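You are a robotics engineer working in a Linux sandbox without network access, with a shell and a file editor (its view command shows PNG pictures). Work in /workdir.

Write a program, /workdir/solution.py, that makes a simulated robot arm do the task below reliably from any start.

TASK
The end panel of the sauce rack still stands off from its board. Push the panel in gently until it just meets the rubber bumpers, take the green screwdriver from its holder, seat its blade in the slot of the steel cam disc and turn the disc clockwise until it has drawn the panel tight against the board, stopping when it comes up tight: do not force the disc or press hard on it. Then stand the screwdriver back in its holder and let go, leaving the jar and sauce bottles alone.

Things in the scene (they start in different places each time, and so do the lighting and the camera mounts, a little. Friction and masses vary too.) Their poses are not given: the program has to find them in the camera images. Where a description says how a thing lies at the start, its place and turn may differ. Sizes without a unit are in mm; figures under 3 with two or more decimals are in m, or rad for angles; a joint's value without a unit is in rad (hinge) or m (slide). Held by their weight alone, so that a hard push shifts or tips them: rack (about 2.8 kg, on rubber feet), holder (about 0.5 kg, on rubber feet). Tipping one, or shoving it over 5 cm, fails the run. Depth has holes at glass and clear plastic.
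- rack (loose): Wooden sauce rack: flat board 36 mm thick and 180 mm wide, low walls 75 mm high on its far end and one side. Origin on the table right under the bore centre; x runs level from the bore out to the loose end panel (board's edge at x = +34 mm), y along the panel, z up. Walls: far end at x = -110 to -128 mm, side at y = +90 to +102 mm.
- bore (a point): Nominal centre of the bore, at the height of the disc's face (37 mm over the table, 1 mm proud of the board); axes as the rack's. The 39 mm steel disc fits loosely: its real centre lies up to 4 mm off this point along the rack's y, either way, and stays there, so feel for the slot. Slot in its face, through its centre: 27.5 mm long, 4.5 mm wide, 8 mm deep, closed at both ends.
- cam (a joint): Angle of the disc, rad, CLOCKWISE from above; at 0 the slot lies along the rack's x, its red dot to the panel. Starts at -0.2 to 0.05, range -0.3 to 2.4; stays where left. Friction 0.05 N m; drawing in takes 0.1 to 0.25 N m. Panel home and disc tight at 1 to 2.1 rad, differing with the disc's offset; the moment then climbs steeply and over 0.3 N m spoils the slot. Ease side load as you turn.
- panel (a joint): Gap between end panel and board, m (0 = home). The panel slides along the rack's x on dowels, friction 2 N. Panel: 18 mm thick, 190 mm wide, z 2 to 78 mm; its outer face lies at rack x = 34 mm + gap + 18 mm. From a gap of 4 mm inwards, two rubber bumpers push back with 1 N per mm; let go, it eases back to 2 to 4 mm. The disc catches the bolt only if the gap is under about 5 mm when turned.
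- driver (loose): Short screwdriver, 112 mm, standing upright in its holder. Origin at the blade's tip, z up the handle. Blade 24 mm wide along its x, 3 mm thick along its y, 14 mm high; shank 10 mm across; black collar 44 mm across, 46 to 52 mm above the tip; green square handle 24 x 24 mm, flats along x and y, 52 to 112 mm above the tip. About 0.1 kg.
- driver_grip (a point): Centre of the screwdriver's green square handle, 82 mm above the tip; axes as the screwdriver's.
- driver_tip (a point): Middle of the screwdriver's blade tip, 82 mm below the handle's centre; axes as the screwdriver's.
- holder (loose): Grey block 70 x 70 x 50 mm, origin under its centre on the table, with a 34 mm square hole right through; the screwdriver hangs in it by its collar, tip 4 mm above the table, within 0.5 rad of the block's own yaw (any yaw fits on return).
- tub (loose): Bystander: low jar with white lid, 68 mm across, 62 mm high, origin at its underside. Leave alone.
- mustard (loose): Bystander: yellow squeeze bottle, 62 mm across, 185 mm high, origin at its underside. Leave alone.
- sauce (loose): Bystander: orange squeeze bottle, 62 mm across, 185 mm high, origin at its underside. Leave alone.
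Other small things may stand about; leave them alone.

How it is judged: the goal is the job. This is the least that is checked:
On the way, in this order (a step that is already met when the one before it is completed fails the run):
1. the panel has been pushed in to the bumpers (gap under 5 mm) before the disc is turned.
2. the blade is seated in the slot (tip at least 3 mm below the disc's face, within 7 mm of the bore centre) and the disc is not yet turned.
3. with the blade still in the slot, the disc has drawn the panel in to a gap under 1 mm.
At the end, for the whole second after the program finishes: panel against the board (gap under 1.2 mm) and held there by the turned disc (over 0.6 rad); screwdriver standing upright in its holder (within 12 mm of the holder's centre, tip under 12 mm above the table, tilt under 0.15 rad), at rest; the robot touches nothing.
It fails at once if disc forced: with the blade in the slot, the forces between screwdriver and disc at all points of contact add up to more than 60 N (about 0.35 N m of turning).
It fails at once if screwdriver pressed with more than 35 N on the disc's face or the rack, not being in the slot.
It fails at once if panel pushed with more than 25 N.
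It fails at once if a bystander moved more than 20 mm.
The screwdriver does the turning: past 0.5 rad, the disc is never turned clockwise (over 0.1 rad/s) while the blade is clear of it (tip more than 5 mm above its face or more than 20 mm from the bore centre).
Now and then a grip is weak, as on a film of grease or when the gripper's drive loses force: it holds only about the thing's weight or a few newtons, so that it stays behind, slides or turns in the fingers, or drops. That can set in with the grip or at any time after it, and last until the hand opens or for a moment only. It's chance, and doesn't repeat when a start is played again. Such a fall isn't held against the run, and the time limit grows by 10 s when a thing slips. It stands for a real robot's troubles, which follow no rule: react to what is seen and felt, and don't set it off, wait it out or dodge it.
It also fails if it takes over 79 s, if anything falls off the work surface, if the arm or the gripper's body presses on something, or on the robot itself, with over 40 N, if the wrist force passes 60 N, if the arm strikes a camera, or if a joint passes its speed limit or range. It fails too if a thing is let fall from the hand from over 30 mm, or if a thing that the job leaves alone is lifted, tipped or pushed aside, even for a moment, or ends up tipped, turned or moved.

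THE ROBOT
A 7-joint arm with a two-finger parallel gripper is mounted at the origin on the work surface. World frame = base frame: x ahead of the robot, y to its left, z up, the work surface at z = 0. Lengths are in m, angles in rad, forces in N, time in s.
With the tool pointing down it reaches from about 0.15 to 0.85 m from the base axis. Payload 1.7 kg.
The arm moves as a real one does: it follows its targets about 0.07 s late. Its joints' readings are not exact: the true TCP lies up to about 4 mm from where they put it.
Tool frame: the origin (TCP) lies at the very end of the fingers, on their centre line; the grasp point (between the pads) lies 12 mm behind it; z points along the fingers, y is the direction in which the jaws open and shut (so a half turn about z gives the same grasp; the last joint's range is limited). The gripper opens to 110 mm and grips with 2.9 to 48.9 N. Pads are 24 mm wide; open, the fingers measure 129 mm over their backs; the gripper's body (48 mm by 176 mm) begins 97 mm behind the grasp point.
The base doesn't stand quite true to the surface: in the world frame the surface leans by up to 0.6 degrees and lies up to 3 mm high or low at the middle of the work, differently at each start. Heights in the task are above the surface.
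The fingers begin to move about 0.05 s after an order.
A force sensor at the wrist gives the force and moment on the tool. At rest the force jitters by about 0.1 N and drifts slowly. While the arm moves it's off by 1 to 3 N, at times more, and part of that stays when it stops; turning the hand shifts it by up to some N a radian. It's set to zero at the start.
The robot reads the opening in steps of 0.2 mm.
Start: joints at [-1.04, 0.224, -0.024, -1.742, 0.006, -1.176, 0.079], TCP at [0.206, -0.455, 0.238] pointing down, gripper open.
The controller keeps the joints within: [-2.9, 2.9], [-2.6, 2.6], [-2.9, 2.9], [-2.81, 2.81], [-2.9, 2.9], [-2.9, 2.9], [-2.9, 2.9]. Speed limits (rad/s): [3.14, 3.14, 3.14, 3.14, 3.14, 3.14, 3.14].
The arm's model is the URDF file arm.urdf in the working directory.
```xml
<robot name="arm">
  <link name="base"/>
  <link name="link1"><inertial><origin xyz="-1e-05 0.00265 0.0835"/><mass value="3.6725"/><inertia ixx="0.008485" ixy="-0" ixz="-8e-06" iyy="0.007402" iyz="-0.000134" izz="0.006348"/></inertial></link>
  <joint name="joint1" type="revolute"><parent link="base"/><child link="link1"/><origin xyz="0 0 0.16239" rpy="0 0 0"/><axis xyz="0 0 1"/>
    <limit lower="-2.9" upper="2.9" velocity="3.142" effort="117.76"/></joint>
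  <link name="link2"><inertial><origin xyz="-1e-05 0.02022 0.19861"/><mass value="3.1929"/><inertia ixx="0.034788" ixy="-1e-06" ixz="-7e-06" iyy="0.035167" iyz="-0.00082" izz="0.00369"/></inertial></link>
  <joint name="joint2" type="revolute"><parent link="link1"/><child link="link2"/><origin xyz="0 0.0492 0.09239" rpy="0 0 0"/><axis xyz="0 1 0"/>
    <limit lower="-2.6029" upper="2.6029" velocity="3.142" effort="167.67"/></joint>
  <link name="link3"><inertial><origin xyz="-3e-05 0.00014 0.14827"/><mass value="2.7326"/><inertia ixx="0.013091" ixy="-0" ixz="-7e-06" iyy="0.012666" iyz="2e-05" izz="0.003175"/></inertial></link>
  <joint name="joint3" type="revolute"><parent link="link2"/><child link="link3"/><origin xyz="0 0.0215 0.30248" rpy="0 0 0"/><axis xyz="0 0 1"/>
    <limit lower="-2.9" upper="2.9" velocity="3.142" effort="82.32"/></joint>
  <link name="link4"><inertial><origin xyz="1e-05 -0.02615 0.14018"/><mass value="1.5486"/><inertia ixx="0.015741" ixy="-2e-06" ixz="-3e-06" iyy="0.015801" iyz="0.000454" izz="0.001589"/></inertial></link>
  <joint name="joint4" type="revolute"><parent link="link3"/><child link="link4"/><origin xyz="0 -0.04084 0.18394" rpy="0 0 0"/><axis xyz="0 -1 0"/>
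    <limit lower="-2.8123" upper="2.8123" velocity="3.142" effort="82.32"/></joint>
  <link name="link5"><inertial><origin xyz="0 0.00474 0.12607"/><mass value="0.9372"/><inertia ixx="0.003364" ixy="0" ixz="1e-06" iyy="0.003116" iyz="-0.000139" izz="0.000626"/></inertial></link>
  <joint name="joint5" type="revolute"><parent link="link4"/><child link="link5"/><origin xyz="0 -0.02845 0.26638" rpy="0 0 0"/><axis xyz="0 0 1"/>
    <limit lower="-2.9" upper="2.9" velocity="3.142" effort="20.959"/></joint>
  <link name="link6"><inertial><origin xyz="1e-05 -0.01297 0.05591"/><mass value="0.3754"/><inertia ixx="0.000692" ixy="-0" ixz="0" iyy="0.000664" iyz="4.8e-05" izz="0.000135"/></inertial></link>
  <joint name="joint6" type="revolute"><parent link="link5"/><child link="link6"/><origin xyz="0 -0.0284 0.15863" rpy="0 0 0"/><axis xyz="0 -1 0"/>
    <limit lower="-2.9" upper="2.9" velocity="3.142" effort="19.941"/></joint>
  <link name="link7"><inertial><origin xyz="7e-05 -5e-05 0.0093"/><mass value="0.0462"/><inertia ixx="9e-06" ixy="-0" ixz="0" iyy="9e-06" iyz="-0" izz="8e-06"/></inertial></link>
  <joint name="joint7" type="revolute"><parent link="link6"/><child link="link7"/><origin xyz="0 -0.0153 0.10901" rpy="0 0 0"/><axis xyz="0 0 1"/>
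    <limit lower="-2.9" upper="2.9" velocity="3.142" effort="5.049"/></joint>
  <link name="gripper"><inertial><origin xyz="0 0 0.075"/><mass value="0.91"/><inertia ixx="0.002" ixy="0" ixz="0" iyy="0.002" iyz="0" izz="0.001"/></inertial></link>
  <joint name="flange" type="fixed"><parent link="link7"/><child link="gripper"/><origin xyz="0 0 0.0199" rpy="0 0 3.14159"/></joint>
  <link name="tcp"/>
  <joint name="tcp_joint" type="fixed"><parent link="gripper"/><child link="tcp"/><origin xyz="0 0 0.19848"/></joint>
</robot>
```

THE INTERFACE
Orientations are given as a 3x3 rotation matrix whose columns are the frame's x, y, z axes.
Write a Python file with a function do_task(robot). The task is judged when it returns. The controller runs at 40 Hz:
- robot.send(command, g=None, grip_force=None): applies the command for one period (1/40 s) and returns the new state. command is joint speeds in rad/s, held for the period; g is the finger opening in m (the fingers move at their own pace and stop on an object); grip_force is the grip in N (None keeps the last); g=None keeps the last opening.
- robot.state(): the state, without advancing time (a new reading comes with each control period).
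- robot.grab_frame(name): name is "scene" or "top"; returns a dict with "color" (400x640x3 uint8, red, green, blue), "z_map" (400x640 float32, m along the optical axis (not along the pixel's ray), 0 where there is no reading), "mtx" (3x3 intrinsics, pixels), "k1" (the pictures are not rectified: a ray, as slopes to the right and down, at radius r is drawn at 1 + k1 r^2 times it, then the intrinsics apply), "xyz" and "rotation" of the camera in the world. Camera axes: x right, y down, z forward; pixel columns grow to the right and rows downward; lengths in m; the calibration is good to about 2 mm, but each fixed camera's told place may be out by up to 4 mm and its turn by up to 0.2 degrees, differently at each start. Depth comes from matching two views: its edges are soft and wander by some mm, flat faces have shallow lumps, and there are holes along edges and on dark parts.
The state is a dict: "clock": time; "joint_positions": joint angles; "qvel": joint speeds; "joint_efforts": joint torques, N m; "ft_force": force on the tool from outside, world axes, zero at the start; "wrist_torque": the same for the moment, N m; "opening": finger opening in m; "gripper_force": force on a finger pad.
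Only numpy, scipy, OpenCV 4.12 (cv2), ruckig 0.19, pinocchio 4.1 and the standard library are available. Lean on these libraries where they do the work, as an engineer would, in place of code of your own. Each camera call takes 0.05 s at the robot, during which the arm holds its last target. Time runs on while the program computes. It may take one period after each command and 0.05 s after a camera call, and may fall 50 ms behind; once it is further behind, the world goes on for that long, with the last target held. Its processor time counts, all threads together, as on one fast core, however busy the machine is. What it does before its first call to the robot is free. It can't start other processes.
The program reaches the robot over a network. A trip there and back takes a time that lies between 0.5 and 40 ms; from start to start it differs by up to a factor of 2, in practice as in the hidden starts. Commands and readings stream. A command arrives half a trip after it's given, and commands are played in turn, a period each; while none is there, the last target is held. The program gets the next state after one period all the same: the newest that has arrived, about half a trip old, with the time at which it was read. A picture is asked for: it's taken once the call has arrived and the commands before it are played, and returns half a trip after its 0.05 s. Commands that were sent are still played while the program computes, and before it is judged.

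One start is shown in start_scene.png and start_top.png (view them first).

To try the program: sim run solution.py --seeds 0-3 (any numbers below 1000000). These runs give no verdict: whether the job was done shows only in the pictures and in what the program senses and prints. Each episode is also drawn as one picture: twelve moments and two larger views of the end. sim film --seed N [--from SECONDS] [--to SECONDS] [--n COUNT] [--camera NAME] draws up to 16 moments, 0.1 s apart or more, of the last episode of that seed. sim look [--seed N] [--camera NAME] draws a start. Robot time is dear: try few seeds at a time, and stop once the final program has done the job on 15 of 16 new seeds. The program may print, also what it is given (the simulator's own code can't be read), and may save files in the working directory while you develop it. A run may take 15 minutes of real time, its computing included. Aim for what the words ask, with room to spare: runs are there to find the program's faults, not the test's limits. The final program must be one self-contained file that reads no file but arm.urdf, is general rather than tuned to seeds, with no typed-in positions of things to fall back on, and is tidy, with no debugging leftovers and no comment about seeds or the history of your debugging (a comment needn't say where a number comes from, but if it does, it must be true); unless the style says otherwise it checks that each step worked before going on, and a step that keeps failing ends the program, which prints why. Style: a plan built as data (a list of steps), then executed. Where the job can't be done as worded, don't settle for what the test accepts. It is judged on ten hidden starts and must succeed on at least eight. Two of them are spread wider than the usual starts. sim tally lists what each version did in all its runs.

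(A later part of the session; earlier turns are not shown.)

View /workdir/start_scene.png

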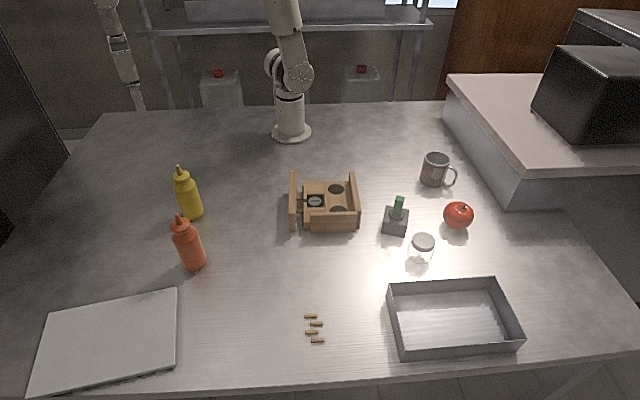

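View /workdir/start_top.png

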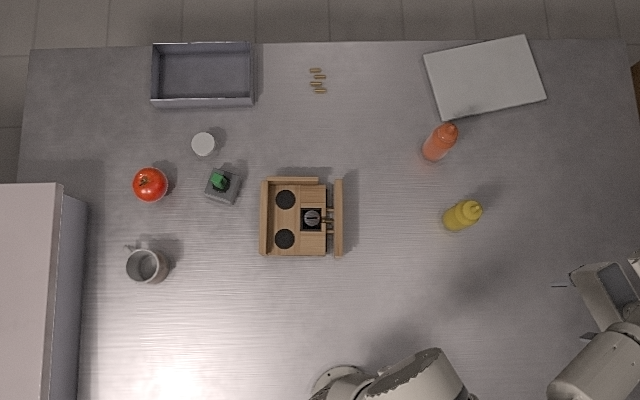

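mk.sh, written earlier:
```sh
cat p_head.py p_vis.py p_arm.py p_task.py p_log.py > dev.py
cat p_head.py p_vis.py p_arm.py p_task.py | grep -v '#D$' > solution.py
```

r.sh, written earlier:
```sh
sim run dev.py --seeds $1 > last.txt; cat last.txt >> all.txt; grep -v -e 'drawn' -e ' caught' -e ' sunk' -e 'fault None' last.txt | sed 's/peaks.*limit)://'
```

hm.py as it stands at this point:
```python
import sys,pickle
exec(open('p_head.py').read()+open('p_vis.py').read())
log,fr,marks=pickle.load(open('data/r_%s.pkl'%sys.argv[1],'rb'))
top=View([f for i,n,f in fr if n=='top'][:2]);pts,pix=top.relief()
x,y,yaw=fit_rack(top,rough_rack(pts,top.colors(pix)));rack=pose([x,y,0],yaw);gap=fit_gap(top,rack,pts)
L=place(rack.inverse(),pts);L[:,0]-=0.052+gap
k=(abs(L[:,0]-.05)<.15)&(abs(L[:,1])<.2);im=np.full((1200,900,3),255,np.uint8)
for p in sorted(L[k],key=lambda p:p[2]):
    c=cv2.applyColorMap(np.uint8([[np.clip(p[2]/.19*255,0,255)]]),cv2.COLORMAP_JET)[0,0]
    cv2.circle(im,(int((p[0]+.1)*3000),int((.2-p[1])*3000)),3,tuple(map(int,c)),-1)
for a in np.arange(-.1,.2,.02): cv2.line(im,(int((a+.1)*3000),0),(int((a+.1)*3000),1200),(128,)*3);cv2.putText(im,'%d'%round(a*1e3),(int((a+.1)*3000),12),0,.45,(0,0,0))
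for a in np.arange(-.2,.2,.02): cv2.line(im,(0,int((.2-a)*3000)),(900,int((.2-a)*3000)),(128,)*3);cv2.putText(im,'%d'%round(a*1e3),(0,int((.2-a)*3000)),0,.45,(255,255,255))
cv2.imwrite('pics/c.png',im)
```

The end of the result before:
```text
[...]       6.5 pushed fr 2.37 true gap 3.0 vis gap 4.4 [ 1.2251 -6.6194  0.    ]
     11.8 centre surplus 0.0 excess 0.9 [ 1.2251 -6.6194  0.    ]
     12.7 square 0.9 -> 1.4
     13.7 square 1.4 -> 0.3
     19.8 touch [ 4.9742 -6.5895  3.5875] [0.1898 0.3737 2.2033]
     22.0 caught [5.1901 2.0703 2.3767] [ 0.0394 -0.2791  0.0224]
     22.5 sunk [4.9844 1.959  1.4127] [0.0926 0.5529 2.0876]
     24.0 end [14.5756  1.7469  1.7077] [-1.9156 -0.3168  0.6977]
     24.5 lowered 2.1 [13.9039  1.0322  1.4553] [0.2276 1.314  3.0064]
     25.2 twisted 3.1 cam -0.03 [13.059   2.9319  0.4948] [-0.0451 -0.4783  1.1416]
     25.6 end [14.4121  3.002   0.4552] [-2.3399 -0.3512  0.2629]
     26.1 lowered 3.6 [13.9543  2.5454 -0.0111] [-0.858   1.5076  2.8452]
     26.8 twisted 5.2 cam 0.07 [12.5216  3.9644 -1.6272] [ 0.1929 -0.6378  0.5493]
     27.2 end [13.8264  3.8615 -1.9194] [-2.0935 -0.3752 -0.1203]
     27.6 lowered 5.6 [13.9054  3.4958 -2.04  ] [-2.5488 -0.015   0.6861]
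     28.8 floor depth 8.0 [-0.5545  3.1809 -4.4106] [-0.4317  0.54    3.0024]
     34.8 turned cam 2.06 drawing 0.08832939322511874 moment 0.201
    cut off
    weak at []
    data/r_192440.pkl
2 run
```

```bash
cd /workdir && printf 'FAULTS={}\nSTOP=200\nFORCE_LEAN=False\n' > faults.py; sh mk.sh; grep -nE '#D|mark\(|_r\.|FORCE_LEAN|seed' solution.py; awk 'length>120' solution.py; md5sum solution.py; sim run solution.py --seeds 120-127 | sed 's/peaks.*limit)://'
```

```text
289150bf69b4d959084c056f81593143  solution.py
seed 120: ran (44.53 s, 1.01 s of it while the program computed)
   {'wrist_N': 9.96, 'joint_speed': 0.45}
  printed:
    Seen: panel gap -0.4 mm, screwdriver 0.1 mm from the holder's middle.
    Done: the disc came up tight at 1.63 rad and the screwdriver is back in its holder.
seed 121: ran (47.47 s, 1.25 s of it while the program computed)
   {'wrist_N': 6.59, 'joint_speed': 0.46}
  printed:
    Seen: panel gap 0.2 mm, screwdriver 0.5 mm from the holder's middle.
    Done: the disc came up tight at 1.84 rad and the screwdriver is back in its holder.
seed 122: ran (45.54 s, 1.04 s of it while the program computed)
   {'wrist_N': 7.07, 'joint_speed': 0.58}
  printed:
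    Seen: panel gap 0.7 mm, screwdriver 0.7 mm from the holder's middle.
    Done: the disc came up tight at 1.90 rad and the screwdriver is back in its holder.
seed 123: ran (42.73 s, 1.18 s of it while the program computed)
   {'wrist_N': 6.36, 'joint_speed': 0.6}
  printed:
    Seen: panel gap 1.3 mm, screwdriver 0.7 mm from the holder's middle.
    Done: the disc came up tight at 1.87 rad and the screwdriver is back in its holder.
seed 124: ran (45.38 s, 1.1 s of it while the program computed)
   {'wrist_N': 6.44, 'joint_speed': 0.49}
  printed:
    Seen: panel gap 0.5 mm, screwdriver 0.4 mm from the holder's middle.
    Done: the disc came up tight at 1.60 rad and the screwdriver is back in its holder.
seed 125: ran (42.76 s, 1.16 s of it while the program computed)
   {'wrist_N': 6.23, 'joint_speed': 0.62}
  printed:
    Seen: panel gap 1.7 mm, screwdriver 0.4 mm from the holder's middle.
    Done: the disc came up tight at 1.69 rad and the screwdriver is back in its holder.
seed 126: ran (46.8 s, 1.08 s of it while the program computed)
   {'wrist_N': 6.09, 'joint_speed': 0.47}
  printed:
    Seen: panel gap -0.4 mm, screwdriver 0.3 mm from the holder's middle.
    Done: the disc came up tight at 2.01 rad and the screwdriver is back in its holder.
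seed 127: ran (43.63 s, 1.14 s of it while the program computed)
   {'wrist_N': 7.01, 'joint_speed': 0.68}
  printed:
    Seen: panel gap 0.0 mm, screwdriver 1.4 mm from the holder's middle.
    Done: the disc came up tight at 1.41 rad and the screwdriver is back in its holder.
seed 120 drawn, picture: /workdir/pics/film_121_120.png
seed 121 drawn, picture: /workdir/pics/film_121_121.png
seed 122 drawn, picture: /workdir/pics/film_121_122.png
seed 123 drawn, picture: /workdir/pics/film_121_123.png
seed 124 drawn, picture: /workdir/pics/film_121_124.png
seed 125 drawn, picture: /workdir/pics/film_121_125.png
seed 126 drawn, picture: /workdir/pics/film_121_126.png
seed 127 drawn, picture: /workdir/pics/film_121_127.png
8 run
```

```bash
cd /workdir && sh r.sh 123,125 2>&1 || true; cat tq.py
```

View /workdir/pics/film_121_125.png

```text
seed 123: ran (45.34 s, 1.19 s of it while the program computed)
   {'wrist_N': 6.46, 'joint_speed': 0.6}
  printed:
      0.0 survey [0.4748 0.022  0.    ] disc 1.5 cam -0.09 gap 13.7 [0.6221 0.2039 0.004 ] yaw 0.09 stripes 0.067 [-2.2472 -0.6807  0.    ]
      0.0 push room 0.025 0 0.016 0
      6.4 pushed fr 2.29 true gap 2.9 vis gap 4.5 [-3.1982 -5.7226  0.    ]
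     10.8 centre surplus -2.3 excess -0.0 [-1.0398 -6.0766  0.    ]
     10.8 FAIL
    Could not take the screwdriver: the grip has gone weak.
     11.0 landed [ 0.8453  0.1022 -0.0736] [ 0.5686 -0.0112  1.0881]
     13.2 centre surplus 0.0 excess -0.2 [-1.0398 -6.0766  0.    ]
     23.8 lowered 5.7 [11.7663 -1.6925 -5.9273] [-0.0464 -0.0104 -0.1195]
     25.0 floor depth 8.0 [-1.1893 -1.7412 -8.2008] [-0.9852  1.0322  3.3293]
     31.2 turned cam 2.04 drawing 0.11201675411972456 moment 0.222
     39.0 landed [0.4183 0.066  0.2097] [-0.5225  0.0271  2.5649]
     43.4 survey [0.4748 0.022  0.    ] disc 1.8 cam 1.87 gap 1.3 [0.6213 0.2035 0.004 ] yaw 0.11 stripes 0.072 [-1.0398 -6.0766  0.    ]
    Seen: panel gap 1.3 mm, screwdriver 0.8 mm from the holder's middle.
    Done: the disc came up tight at 1.87 rad and the screwdriver is back in its holder.
    weak at [(10.6, 11.2, 14)]
    data/r_433164.pkl
seed 125: ran (45.43 s, 1.21 s of it while the program computed)
   {'wrist_N': 7.26, 'joint_speed': 0.62}
  printed:
      0.0 survey [0.5443 0.0441 0.    ] disc -0.6 cam -0.01 gap 14.3 [0.639  0.2908 0.004 ] yaw 0.16 stripes 0.035 [ 0.4348 -1.6806  0.    ]
      0.0 push room 0.025 0 0.016 0
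      6.8 pushed fr 2.46 true gap 3.1 vis gap 5.3 [ 0.259  -2.5924  0.    ]
     11.2 centre surplus -4.4 excess -0.0 [ 4.3938 -3.2616  0.    ]
     11.3 FAIL
    Could not take the screwdriver: the grip has gone weak.
     11.5 landed [ 1.0764  0.3181 -0.2501] [0.5325 0.0253 1.9761]
     13.8 centre surplus 0.0 excess -0.2 [ 4.3938 -3.2616  0.    ]
     24.5 lowered 5.6 [12.1392 -2.3728 -6.2361] [-0.0082 -0.0316 -0.4814]
     25.7 floor depth 8.0 [-0.669  -2.3618 -8.6306] [-1.328   1.1931  4.5778]
     31.1 turned cam 1.86 drawing 0.11432003758252147 moment 0.214
     38.9 landed [0.5667 0.1231 0.6743] [-0.4492  0.0543  2.8125]
     43.5 survey [0.5442 0.0441 0.    ] disc -0.9 cam 1.69 gap 1.6 [0.639 0.291 0.004] yaw 0.09 stripes 0.035 [ 4.3938 -3.2616  0.    ]
    Seen: panel gap 1.6 mm, screwdriver 0.2 mm from the holder's middle.
    Done: the disc came up tight at 1.69 rad and the screwdriver is back in its holder.
    weak at [(11.1, 17.7, 15)]
    data/r_268909.pkl
2 run
from pl import *
O=[]
for n in sys.argv[1:]:
    L=load(n);a=[i for i,s in L['marks'] if s[0].startswith('floor')][-1];b=[i for i,s in L['marks'] if s[0].startswith('turned')][-1]+20
    q=L['q'][a:b,6]-L['q'][a,6];O.append(plot(q,[(n+' Mz, side N/20',np.c_[L['M'][a:b,2],np.linalg.norm(L['M'][a:b,:2],axis=1)/.26/20])],H=250,W=900))
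if len(O)%2:O.append(O[0]*0)
cv2.imwrite('pics/b.png',np.vstack([np.hstack(O[i:i+2]) for i in range(0,len(O),2)]))
```

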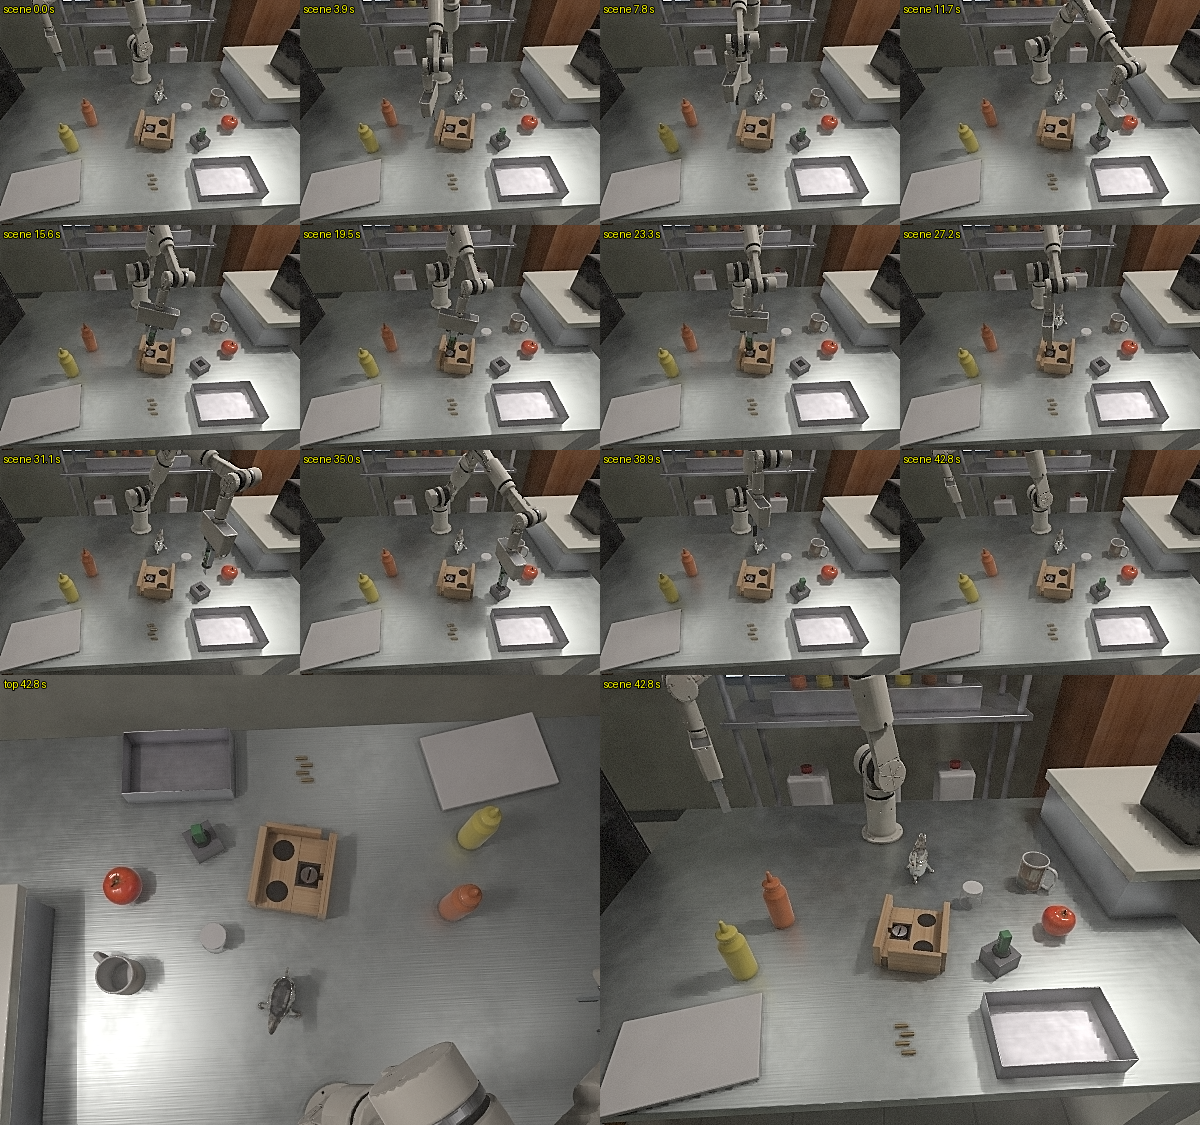

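```bash
cd /workdir && python3 tq.py 433164 268909
```

View /workdir/pics/b.png

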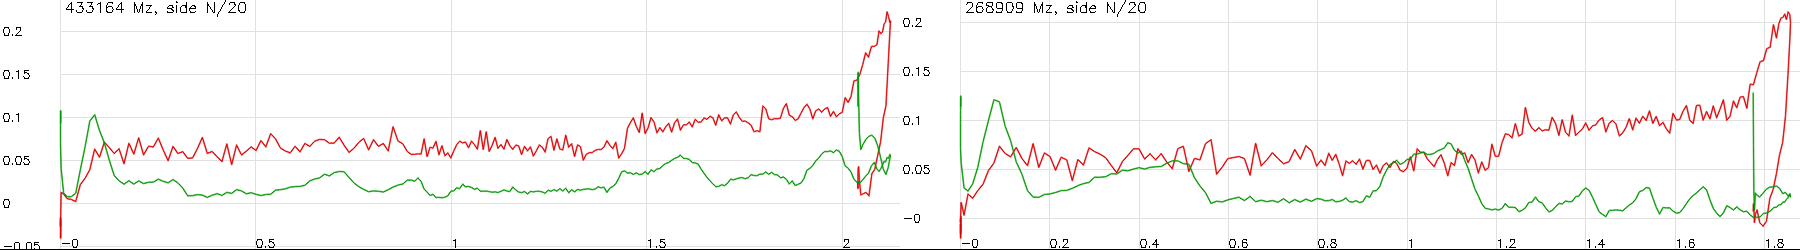

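```bash
cd /workdir && md5sum solution.py; sim run solution.py --seeds 128-135 | sed 's/peaks.*limit)://'
```

```text
289150bf69b4d959084c056f81593143  solution.py
seed 128: ran (42.83 s, 0.96 s of it while the program computed)
   {'wrist_N': 7.83, 'joint_speed': 0.62}
  printed:
    Seen: panel gap 0.5 mm, screwdriver 0.6 mm from the holder's middle.
    Done: the disc came up tight at 1.47 rad and the screwdriver is back in its holder.
seed 129: ran (46.26 s, 1.06 s of it while the program computed)
   {'wrist_N': 7.13, 'joint_speed': 0.47}
  printed:
    Seen: panel gap 0.5 mm, screwdriver 1.1 mm from the holder's middle.
    Done: the disc came up tight at 1.89 rad and the screwdriver is back in its holder.
seed 130: ran (59.01 s, 0.92 s of it while the program computed)
   {'wrist_N': 20.84, 'joint_speed': 0.5}
  printed:
    Could not touch the disc: the grip has gone weak.
    Seen: panel gap 2.0 mm, screwdriver 0.4 mm from the holder's middle.
    Done: the disc came up tight at 1.19 rad and the screwdriver is back in its holder.
seed 131: ran (42.68 s, 1.08 s of it while the program computed)
   {'wrist_N': 7.4, 'joint_speed': 0.72}
  printed:
    Seen: panel gap 0.1 mm, screwdriver 0.6 mm from the holder's middle.
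    Done: the disc came up tight at 1.81 rad and the screwdriver is back in its holder.
seed 132: ran (41.98 s, 0.96 s of it while the program computed)
   {'wrist_N': 8.36, 'joint_speed': 0.62}
  printed:
    Seen: panel gap 0.9 mm, screwdriver 0.6 mm from the holder's middle.
    Done: the disc came up tight at 1.47 rad and the screwdriver is back in its holder.
seed 133: ran (44.98 s, 0.94 s of it while the program computed)
   {'wrist_N': 5.83, 'joint_speed': 0.56}
  printed:
    Seen: panel gap 1.6 mm, screwdriver 0.1 mm from the holder's middle.
    Done: the disc came up tight at 1.92 rad and the screwdriver is back in its holder.
seed 134: ran (57.71 s, 1.01 s of it while the program computed)
   {'wrist_N': 7.07, 'joint_speed': 0.53}
  printed:
    Could not touch the disc: the grip has gone weak.
    Seen: panel gap 0.5 mm, screwdriver 1.2 mm from the holder's middle.
    Done: the disc came up tight at 1.77 rad and the screwdriver is back in its holder.
seed 135: ran (46.31 s, 1.09 s of it while the program computed)
   {'wrist_N': 6.73, 'joint_speed': 0.5}
  printed:
    Seen: panel gap 0.7 mm, screwdriver 0.4 mm from the holder's middle.
    Done: the disc came up tight at 1.84 rad and the screwdriver is back in its holder.
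seed 128 drawn, picture: /workdir/pics/film_131_128.png
seed 129 drawn, picture: /workdir/pics/film_131_129.png
seed 130 drawn, picture: /workdir/pics/film_131_130.png
seed 131 drawn, picture: /workdir/pics/film_131_131.png
seed 132 drawn, picture: /workdir/pics/film_131_132.png
seed 133 drawn, picture: /workdir/pics/film_131_133.png
seed 134 drawn, picture: /workdir/pics/film_131_134.png
seed 135 drawn, picture: /workdir/pics/film_131_135.png
8 run
```

View /workdir/pics/film_131_130.png

```bash
cd /workdir && sim film --seed 130 --from 14 --to 29 --n 16 --camera scene
```

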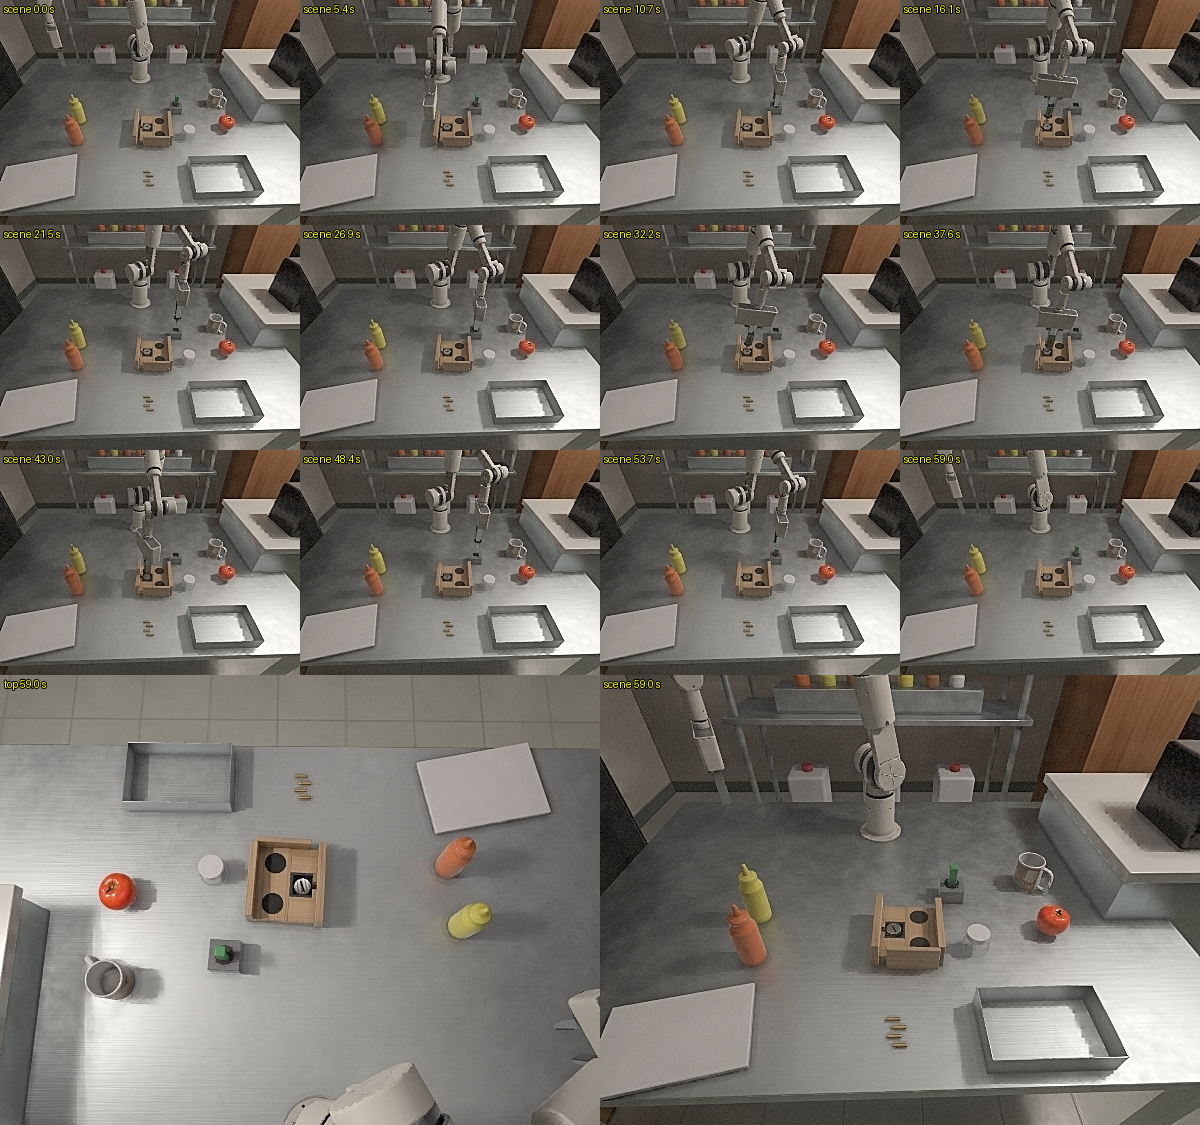

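```text
picture: /workdir/pics/part_2_130.png
```

```bash
cd /workdir && sh r.sh 130,133 && python3 tq.py $(grep -o 'r_[0-9]*' last.txt | cut -c3-)
```

View /workdir/pics/b.png

View /workdir/pics/part_2_130.png

```text
seed 130: ran (43.93 s, 1.04 s of it while the program computed)
   {'wrist_N': 10.39, 'joint_speed': 0.5}
  printed:
      0.0 survey [0.5613 0.0451 0.    ] disc -4.0 cam -0.15 gap 15.9 [0.3899 0.2203 0.004 ] yaw -0.02 stripes 0.054 [-2.8903 -0.9794  0.    ]
      0.0 push room 0.025 0 0.016 0
      6.5 pushed fr 2.49 true gap 3.1 vis gap 5.1 [-3.2066 -6.6879  0.    ]
     11.9 centre surplus 4.7 excess -0.2 [ 1.1346 -6.9159  0.    ]
     23.6 lowered 5.6 [11.8342  3.132  -5.4605] [-0.0843  0.005  -0.2606]
     24.8 floor depth 8.1 [-0.9643  2.7538 -7.9311] [-0.7309  1.3716  4.6452]
     28.8 turned cam 1.36 drawing 0.1295556981694157 moment 0.226
     37.6 landed [ 0.3893 -0.1503  0.6783] [-0.8734 -0.1971  7.4762]
     42.0 survey [0.5613 0.0452 0.    ] disc -3.4 cam 1.18 gap 2.0 [0.3895 0.2197 0.004 ] yaw -0.03 stripes 0.061 [ 1.1346 -6.9159  0.    ]
    Seen: panel gap 2.0 mm, screwdriver 0.7 mm from the holder's middle.
    Done: the disc came up tight at 1.18 rad and the screwdriver is back in its holder.
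    weak at []
    data/r_321038.pkl
seed 133: ran (44.99 s, 1.08 s of it while the program computed)
   {'wrist_N': 5.94, 'joint_speed': 0.56}
  printed:
      0.0 survey [ 0.535  -0.0615  0.    ] disc 3.1 cam -0.19 gap 22.4 [0.4985 0.3473 0.004 ] yaw 0.90 stripes 0.057 [0.733  0.2938 0.    ]
      0.0 push room 0.025 0 0.016 0
      7.1 pushed fr 2.62 true gap 3.0 vis gap 4.7 [ 0.8957 -3.3899  0.    ]
     11.7 centre surplus 0.0 excess -0.2 [ 0.8957 -3.3899  0.    ]
     22.7 lowered 5.7 [12.9468 -1.3911 -4.1614] [ 0.0319 -0.0004 -0.0138]
     23.9 floor depth 7.9 [-0.2167 -0.788  -6.3391] [-0.1039  0.3571  3.3158]
     30.4 turned cam 2.07 drawing 0.1066931655714743 moment 0.223
     38.5 landed [ 0.6416 -0.1606  0.399 ] [-0.4722  0.2854  3.8408]
     43.1 survey [ 0.5351 -0.0615  0.    ] disc 2.8 cam 1.93 gap 1.6 [0.4992 0.3465 0.004 ] yaw 0.92 stripes 0.057 [ 0.8957 -3.3899  0.    ]
    Seen: panel gap 1.6 mm, screwdriver 1.0 mm from the holder's middle.
    Done: the disc came up tight at 1.93 rad and the screwdriver is back in its holder.
    weak at []
    data/r_368468.pkl
2 run
```

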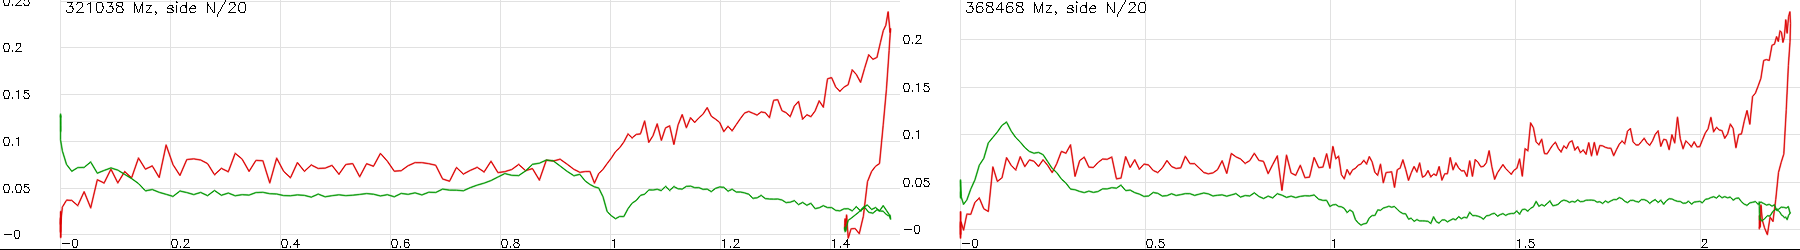

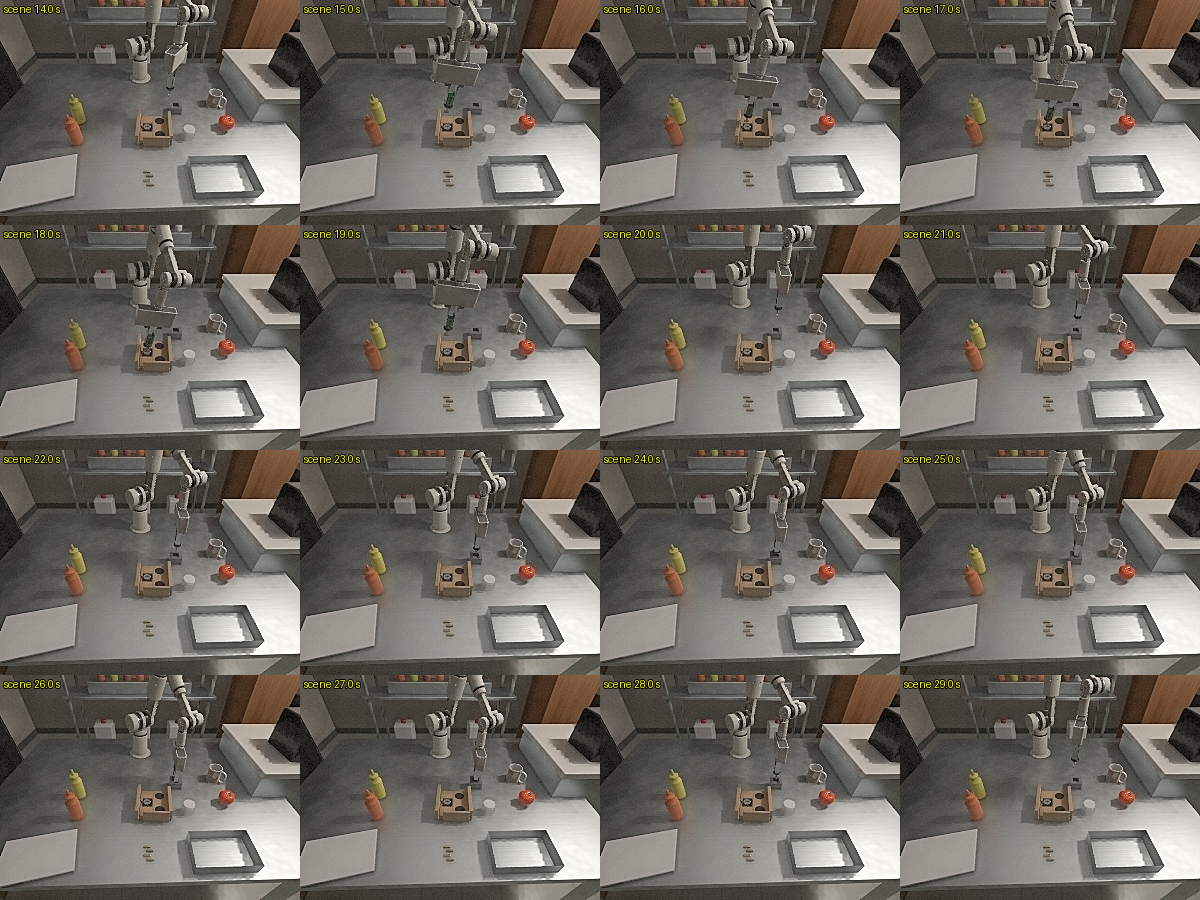

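```bash
cd /workdir && python3 - <<'E'
import cv2,numpy as np
ims=[]
for s in range(120,136):
    im=cv2.imread('pics/film_%d_%d.png'%(121 if s<128 else 131,s))[790:1030,690:1090].copy();cv2.putText(im,str(s),(4,18),0,.6,(0,255,255),2);ims.append(im)
cv2.imwrite('pics/c.png',np.vstack([np.hstack(ims[i:i+4]) for i in range(0,16,4)]))
E
md5sum solution.py; sim tally | tail -25; python3 -c "import ast;ast.parse(open('solution.py').read())"; tail -50 solution.py
```

View /workdir/pics/c.png

```text
289150bf69b4d959084c056f81593143  solution.py
versions 1-8: 52 runs
version 9, dev.py: 8 runs, on seeds 15-22; peak wrist force 10 N, highest fall 0 mm, largest shift of a thing to be left alone 0 mm
version 10, dev.py: 8 runs, on seeds 17,23-29; peak wrist force 9 N, highest fall 0 mm, largest shift of a thing to be left alone 0 mm
version 11, dev.py: 8 runs, on seeds 28,30-36; peak wrist force 10 N, highest fall 0 mm, largest shift of a thing to be left alone 0 mm
version 12, dev.py: 8 runs, on seeds 25,32,37-42; peak wrist force 11 N, highest fall 0 mm, largest shift of a thing to be left alone 0 mm
version 13, dev.py: 6 runs, on seeds 15,17-20,24; peak wrist force 14 N, highest fall 99 mm, largest shift of a thing to be left alone 0 mm
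version 14, solution.py: 16 runs, on seeds 100-115; peak wrist force 14 N, highest fall 0 mm, largest shift of a thing to be left alone 0 mm
version 15, dev.py: 2 runs, on seeds 111-112; peak wrist force 11 N, highest fall 0 mm, largest shift of a thing to be left alone 0 mm
version 16, dev.py: 1 runs, on seeds 112; peak wrist force 6 N, highest fall 0 mm, largest shift of a thing to be left alone 0 mm
version 17, dev.py: 2 runs, on seeds 111-112; peak wrist force 7 N, highest fall 0 mm, largest shift of a thing to be left alone 0 mm
version 18, dev.py: 2 runs, on seeds 111-112; peak wrist force 7 N, highest fall 0 mm, largest shift of a thing to be left alone 0 mm
version 19, solution.py as it stands: 16 runs, on seeds 120-135; peak wrist force 21 N, highest fall 0 mm, largest shift of a thing to be left alone 0 mm
version 20, dev.py: 4 runs, on seeds 123,125,130,133; peak wrist force 10 N, highest fall 0 mm, largest shift of a thing to be left alone 0 mm
        arm.grip_sound = False
        if job.stripes < 0.02:
            arm.held = arm.held * pose([0, 0, 0], np.pi / 2)
    job.probe, job.troubled = None, False


Step = namedtuple("Step", "name action needed tries")

PLAN = [
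    # Get to a known state. At the start that takes only the survey; the rest is for when a step has failed.
    Step("renew the grip in the slot", regrip_in_slot, lambda job: job.badly_held and job.seated, 3),
    Step("back off", back_off, lambda job: job.troubled and not (job.holding and job.seated), 4),
    Step("put the screwdriver back for a new grip", stow_driver, lambda job: job.badly_held, 3),
    Step("survey the table", survey, lambda job: not job.holding and job.driver is None, 3),
    Step("pick the fallen screwdriver up", pick_up_fallen, lambda job: job.fallen, 3),
    Step("put the fallen screwdriver in its holder", stow_driver, lambda job: job.fallen, 3),
    Step("check on the fallen screwdriver", check_stowed, lambda job: job.fallen and not job.tight, 3),
    # The job itself.
    Step("push the panel in", push_panel, lambda job: not job.pushed, 3),
    Step("take the screwdriver", take_driver, lambda job: not job.holding and not job.tight, 6),
    Step("touch the disc", touch_disc, lambda job: not job.seated and not job.tight, 5),
    Step("find the slot", find_slot, lambda job: not job.seated and not job.tight, 4),
    Step("sink the blade", sink_blade, lambda job: not job.seated and not job.tight, 4),
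    Step("seat the blade", seat_blade, lambda job: not job.seated and not job.tight, 4),
    Step("turn the disc", turn_disc, lambda job: not job.tight, 4),
    Step("draw the blade out", withdraw, lambda job: job.seated, 3),
    Step("stand the screwdriver in its holder", stow_driver, lambda job: job.holding, 3),
    Step("inspect the result", inspect, lambda job: job.arm.state["clock"] < TIME_LIMIT - 8, 3),
]


def do_task(robot):
    """Run the steps that are still needed; after a failure, go through the plan again from the top."""
    job, failures = Job(robot), Counter()
    steps = deque(PLAN)
    while steps:
        step = steps.popleft()
        if not step.needed(job):
            continue
        try:
            step.action(job)
        except StepFailed as why:
            failures[step.name] += 1
            print(f"Could not {step.name}: {why}.")
            if failures[step.name] >= step.tries:
                print("Giving up, as this step keeps failing.")
                return
            job.troubled = True
            steps = deque(PLAN)
    print(f"Done: the disc came up tight at {job.cam:.2f} rad and the screwdriver is back in its holder.")
```

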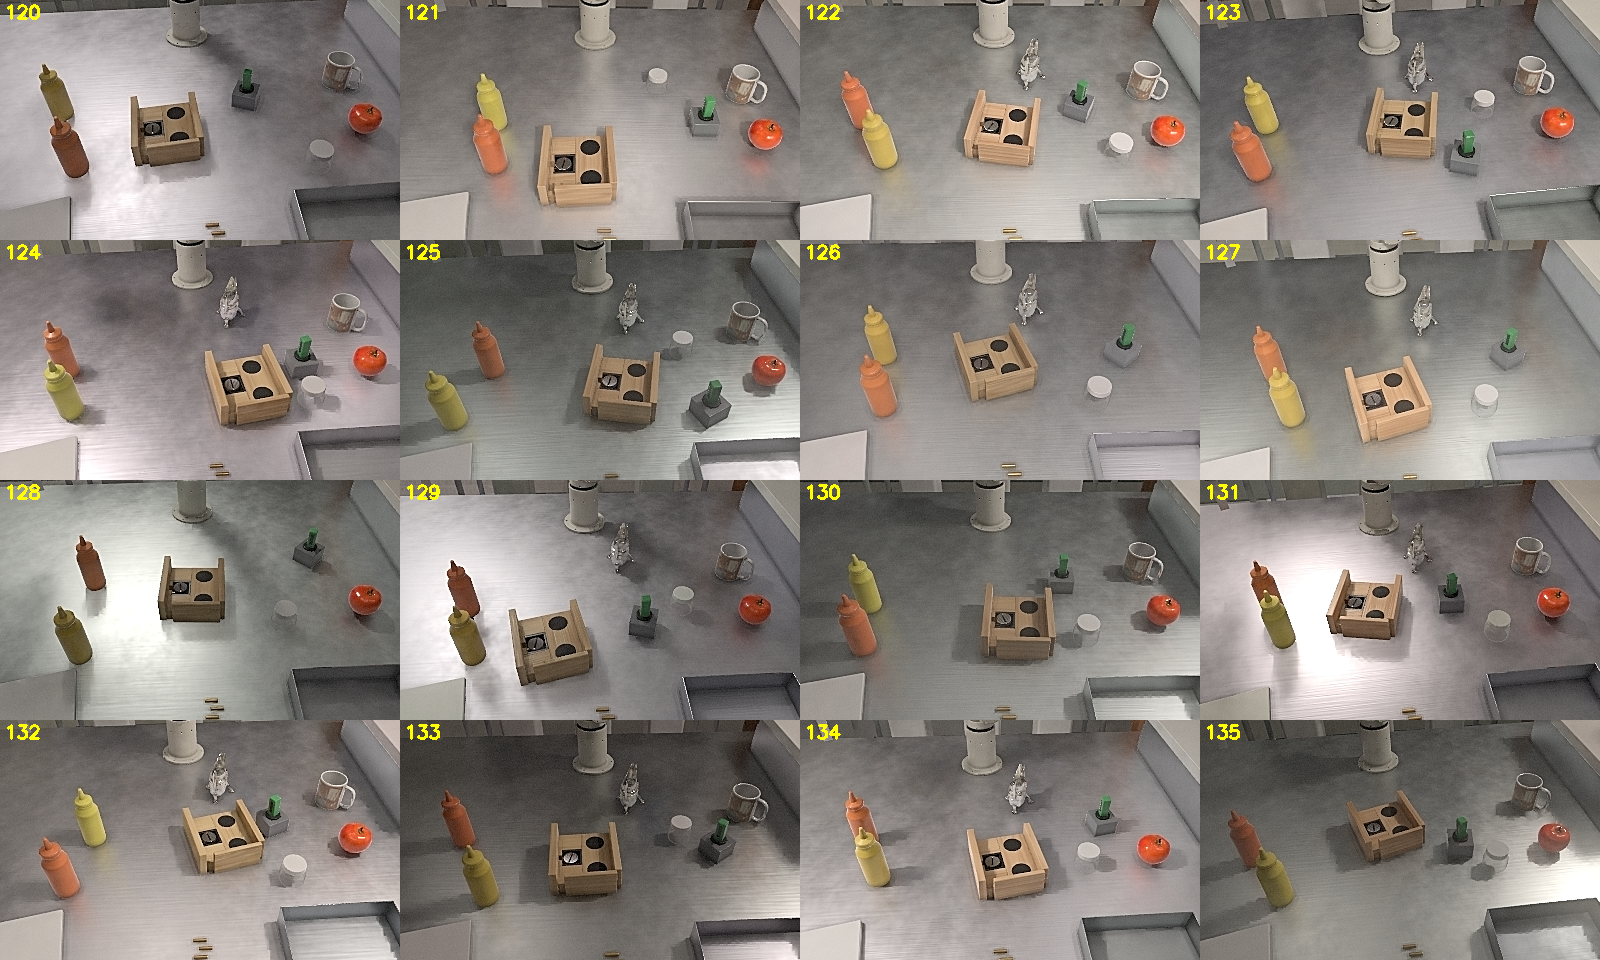

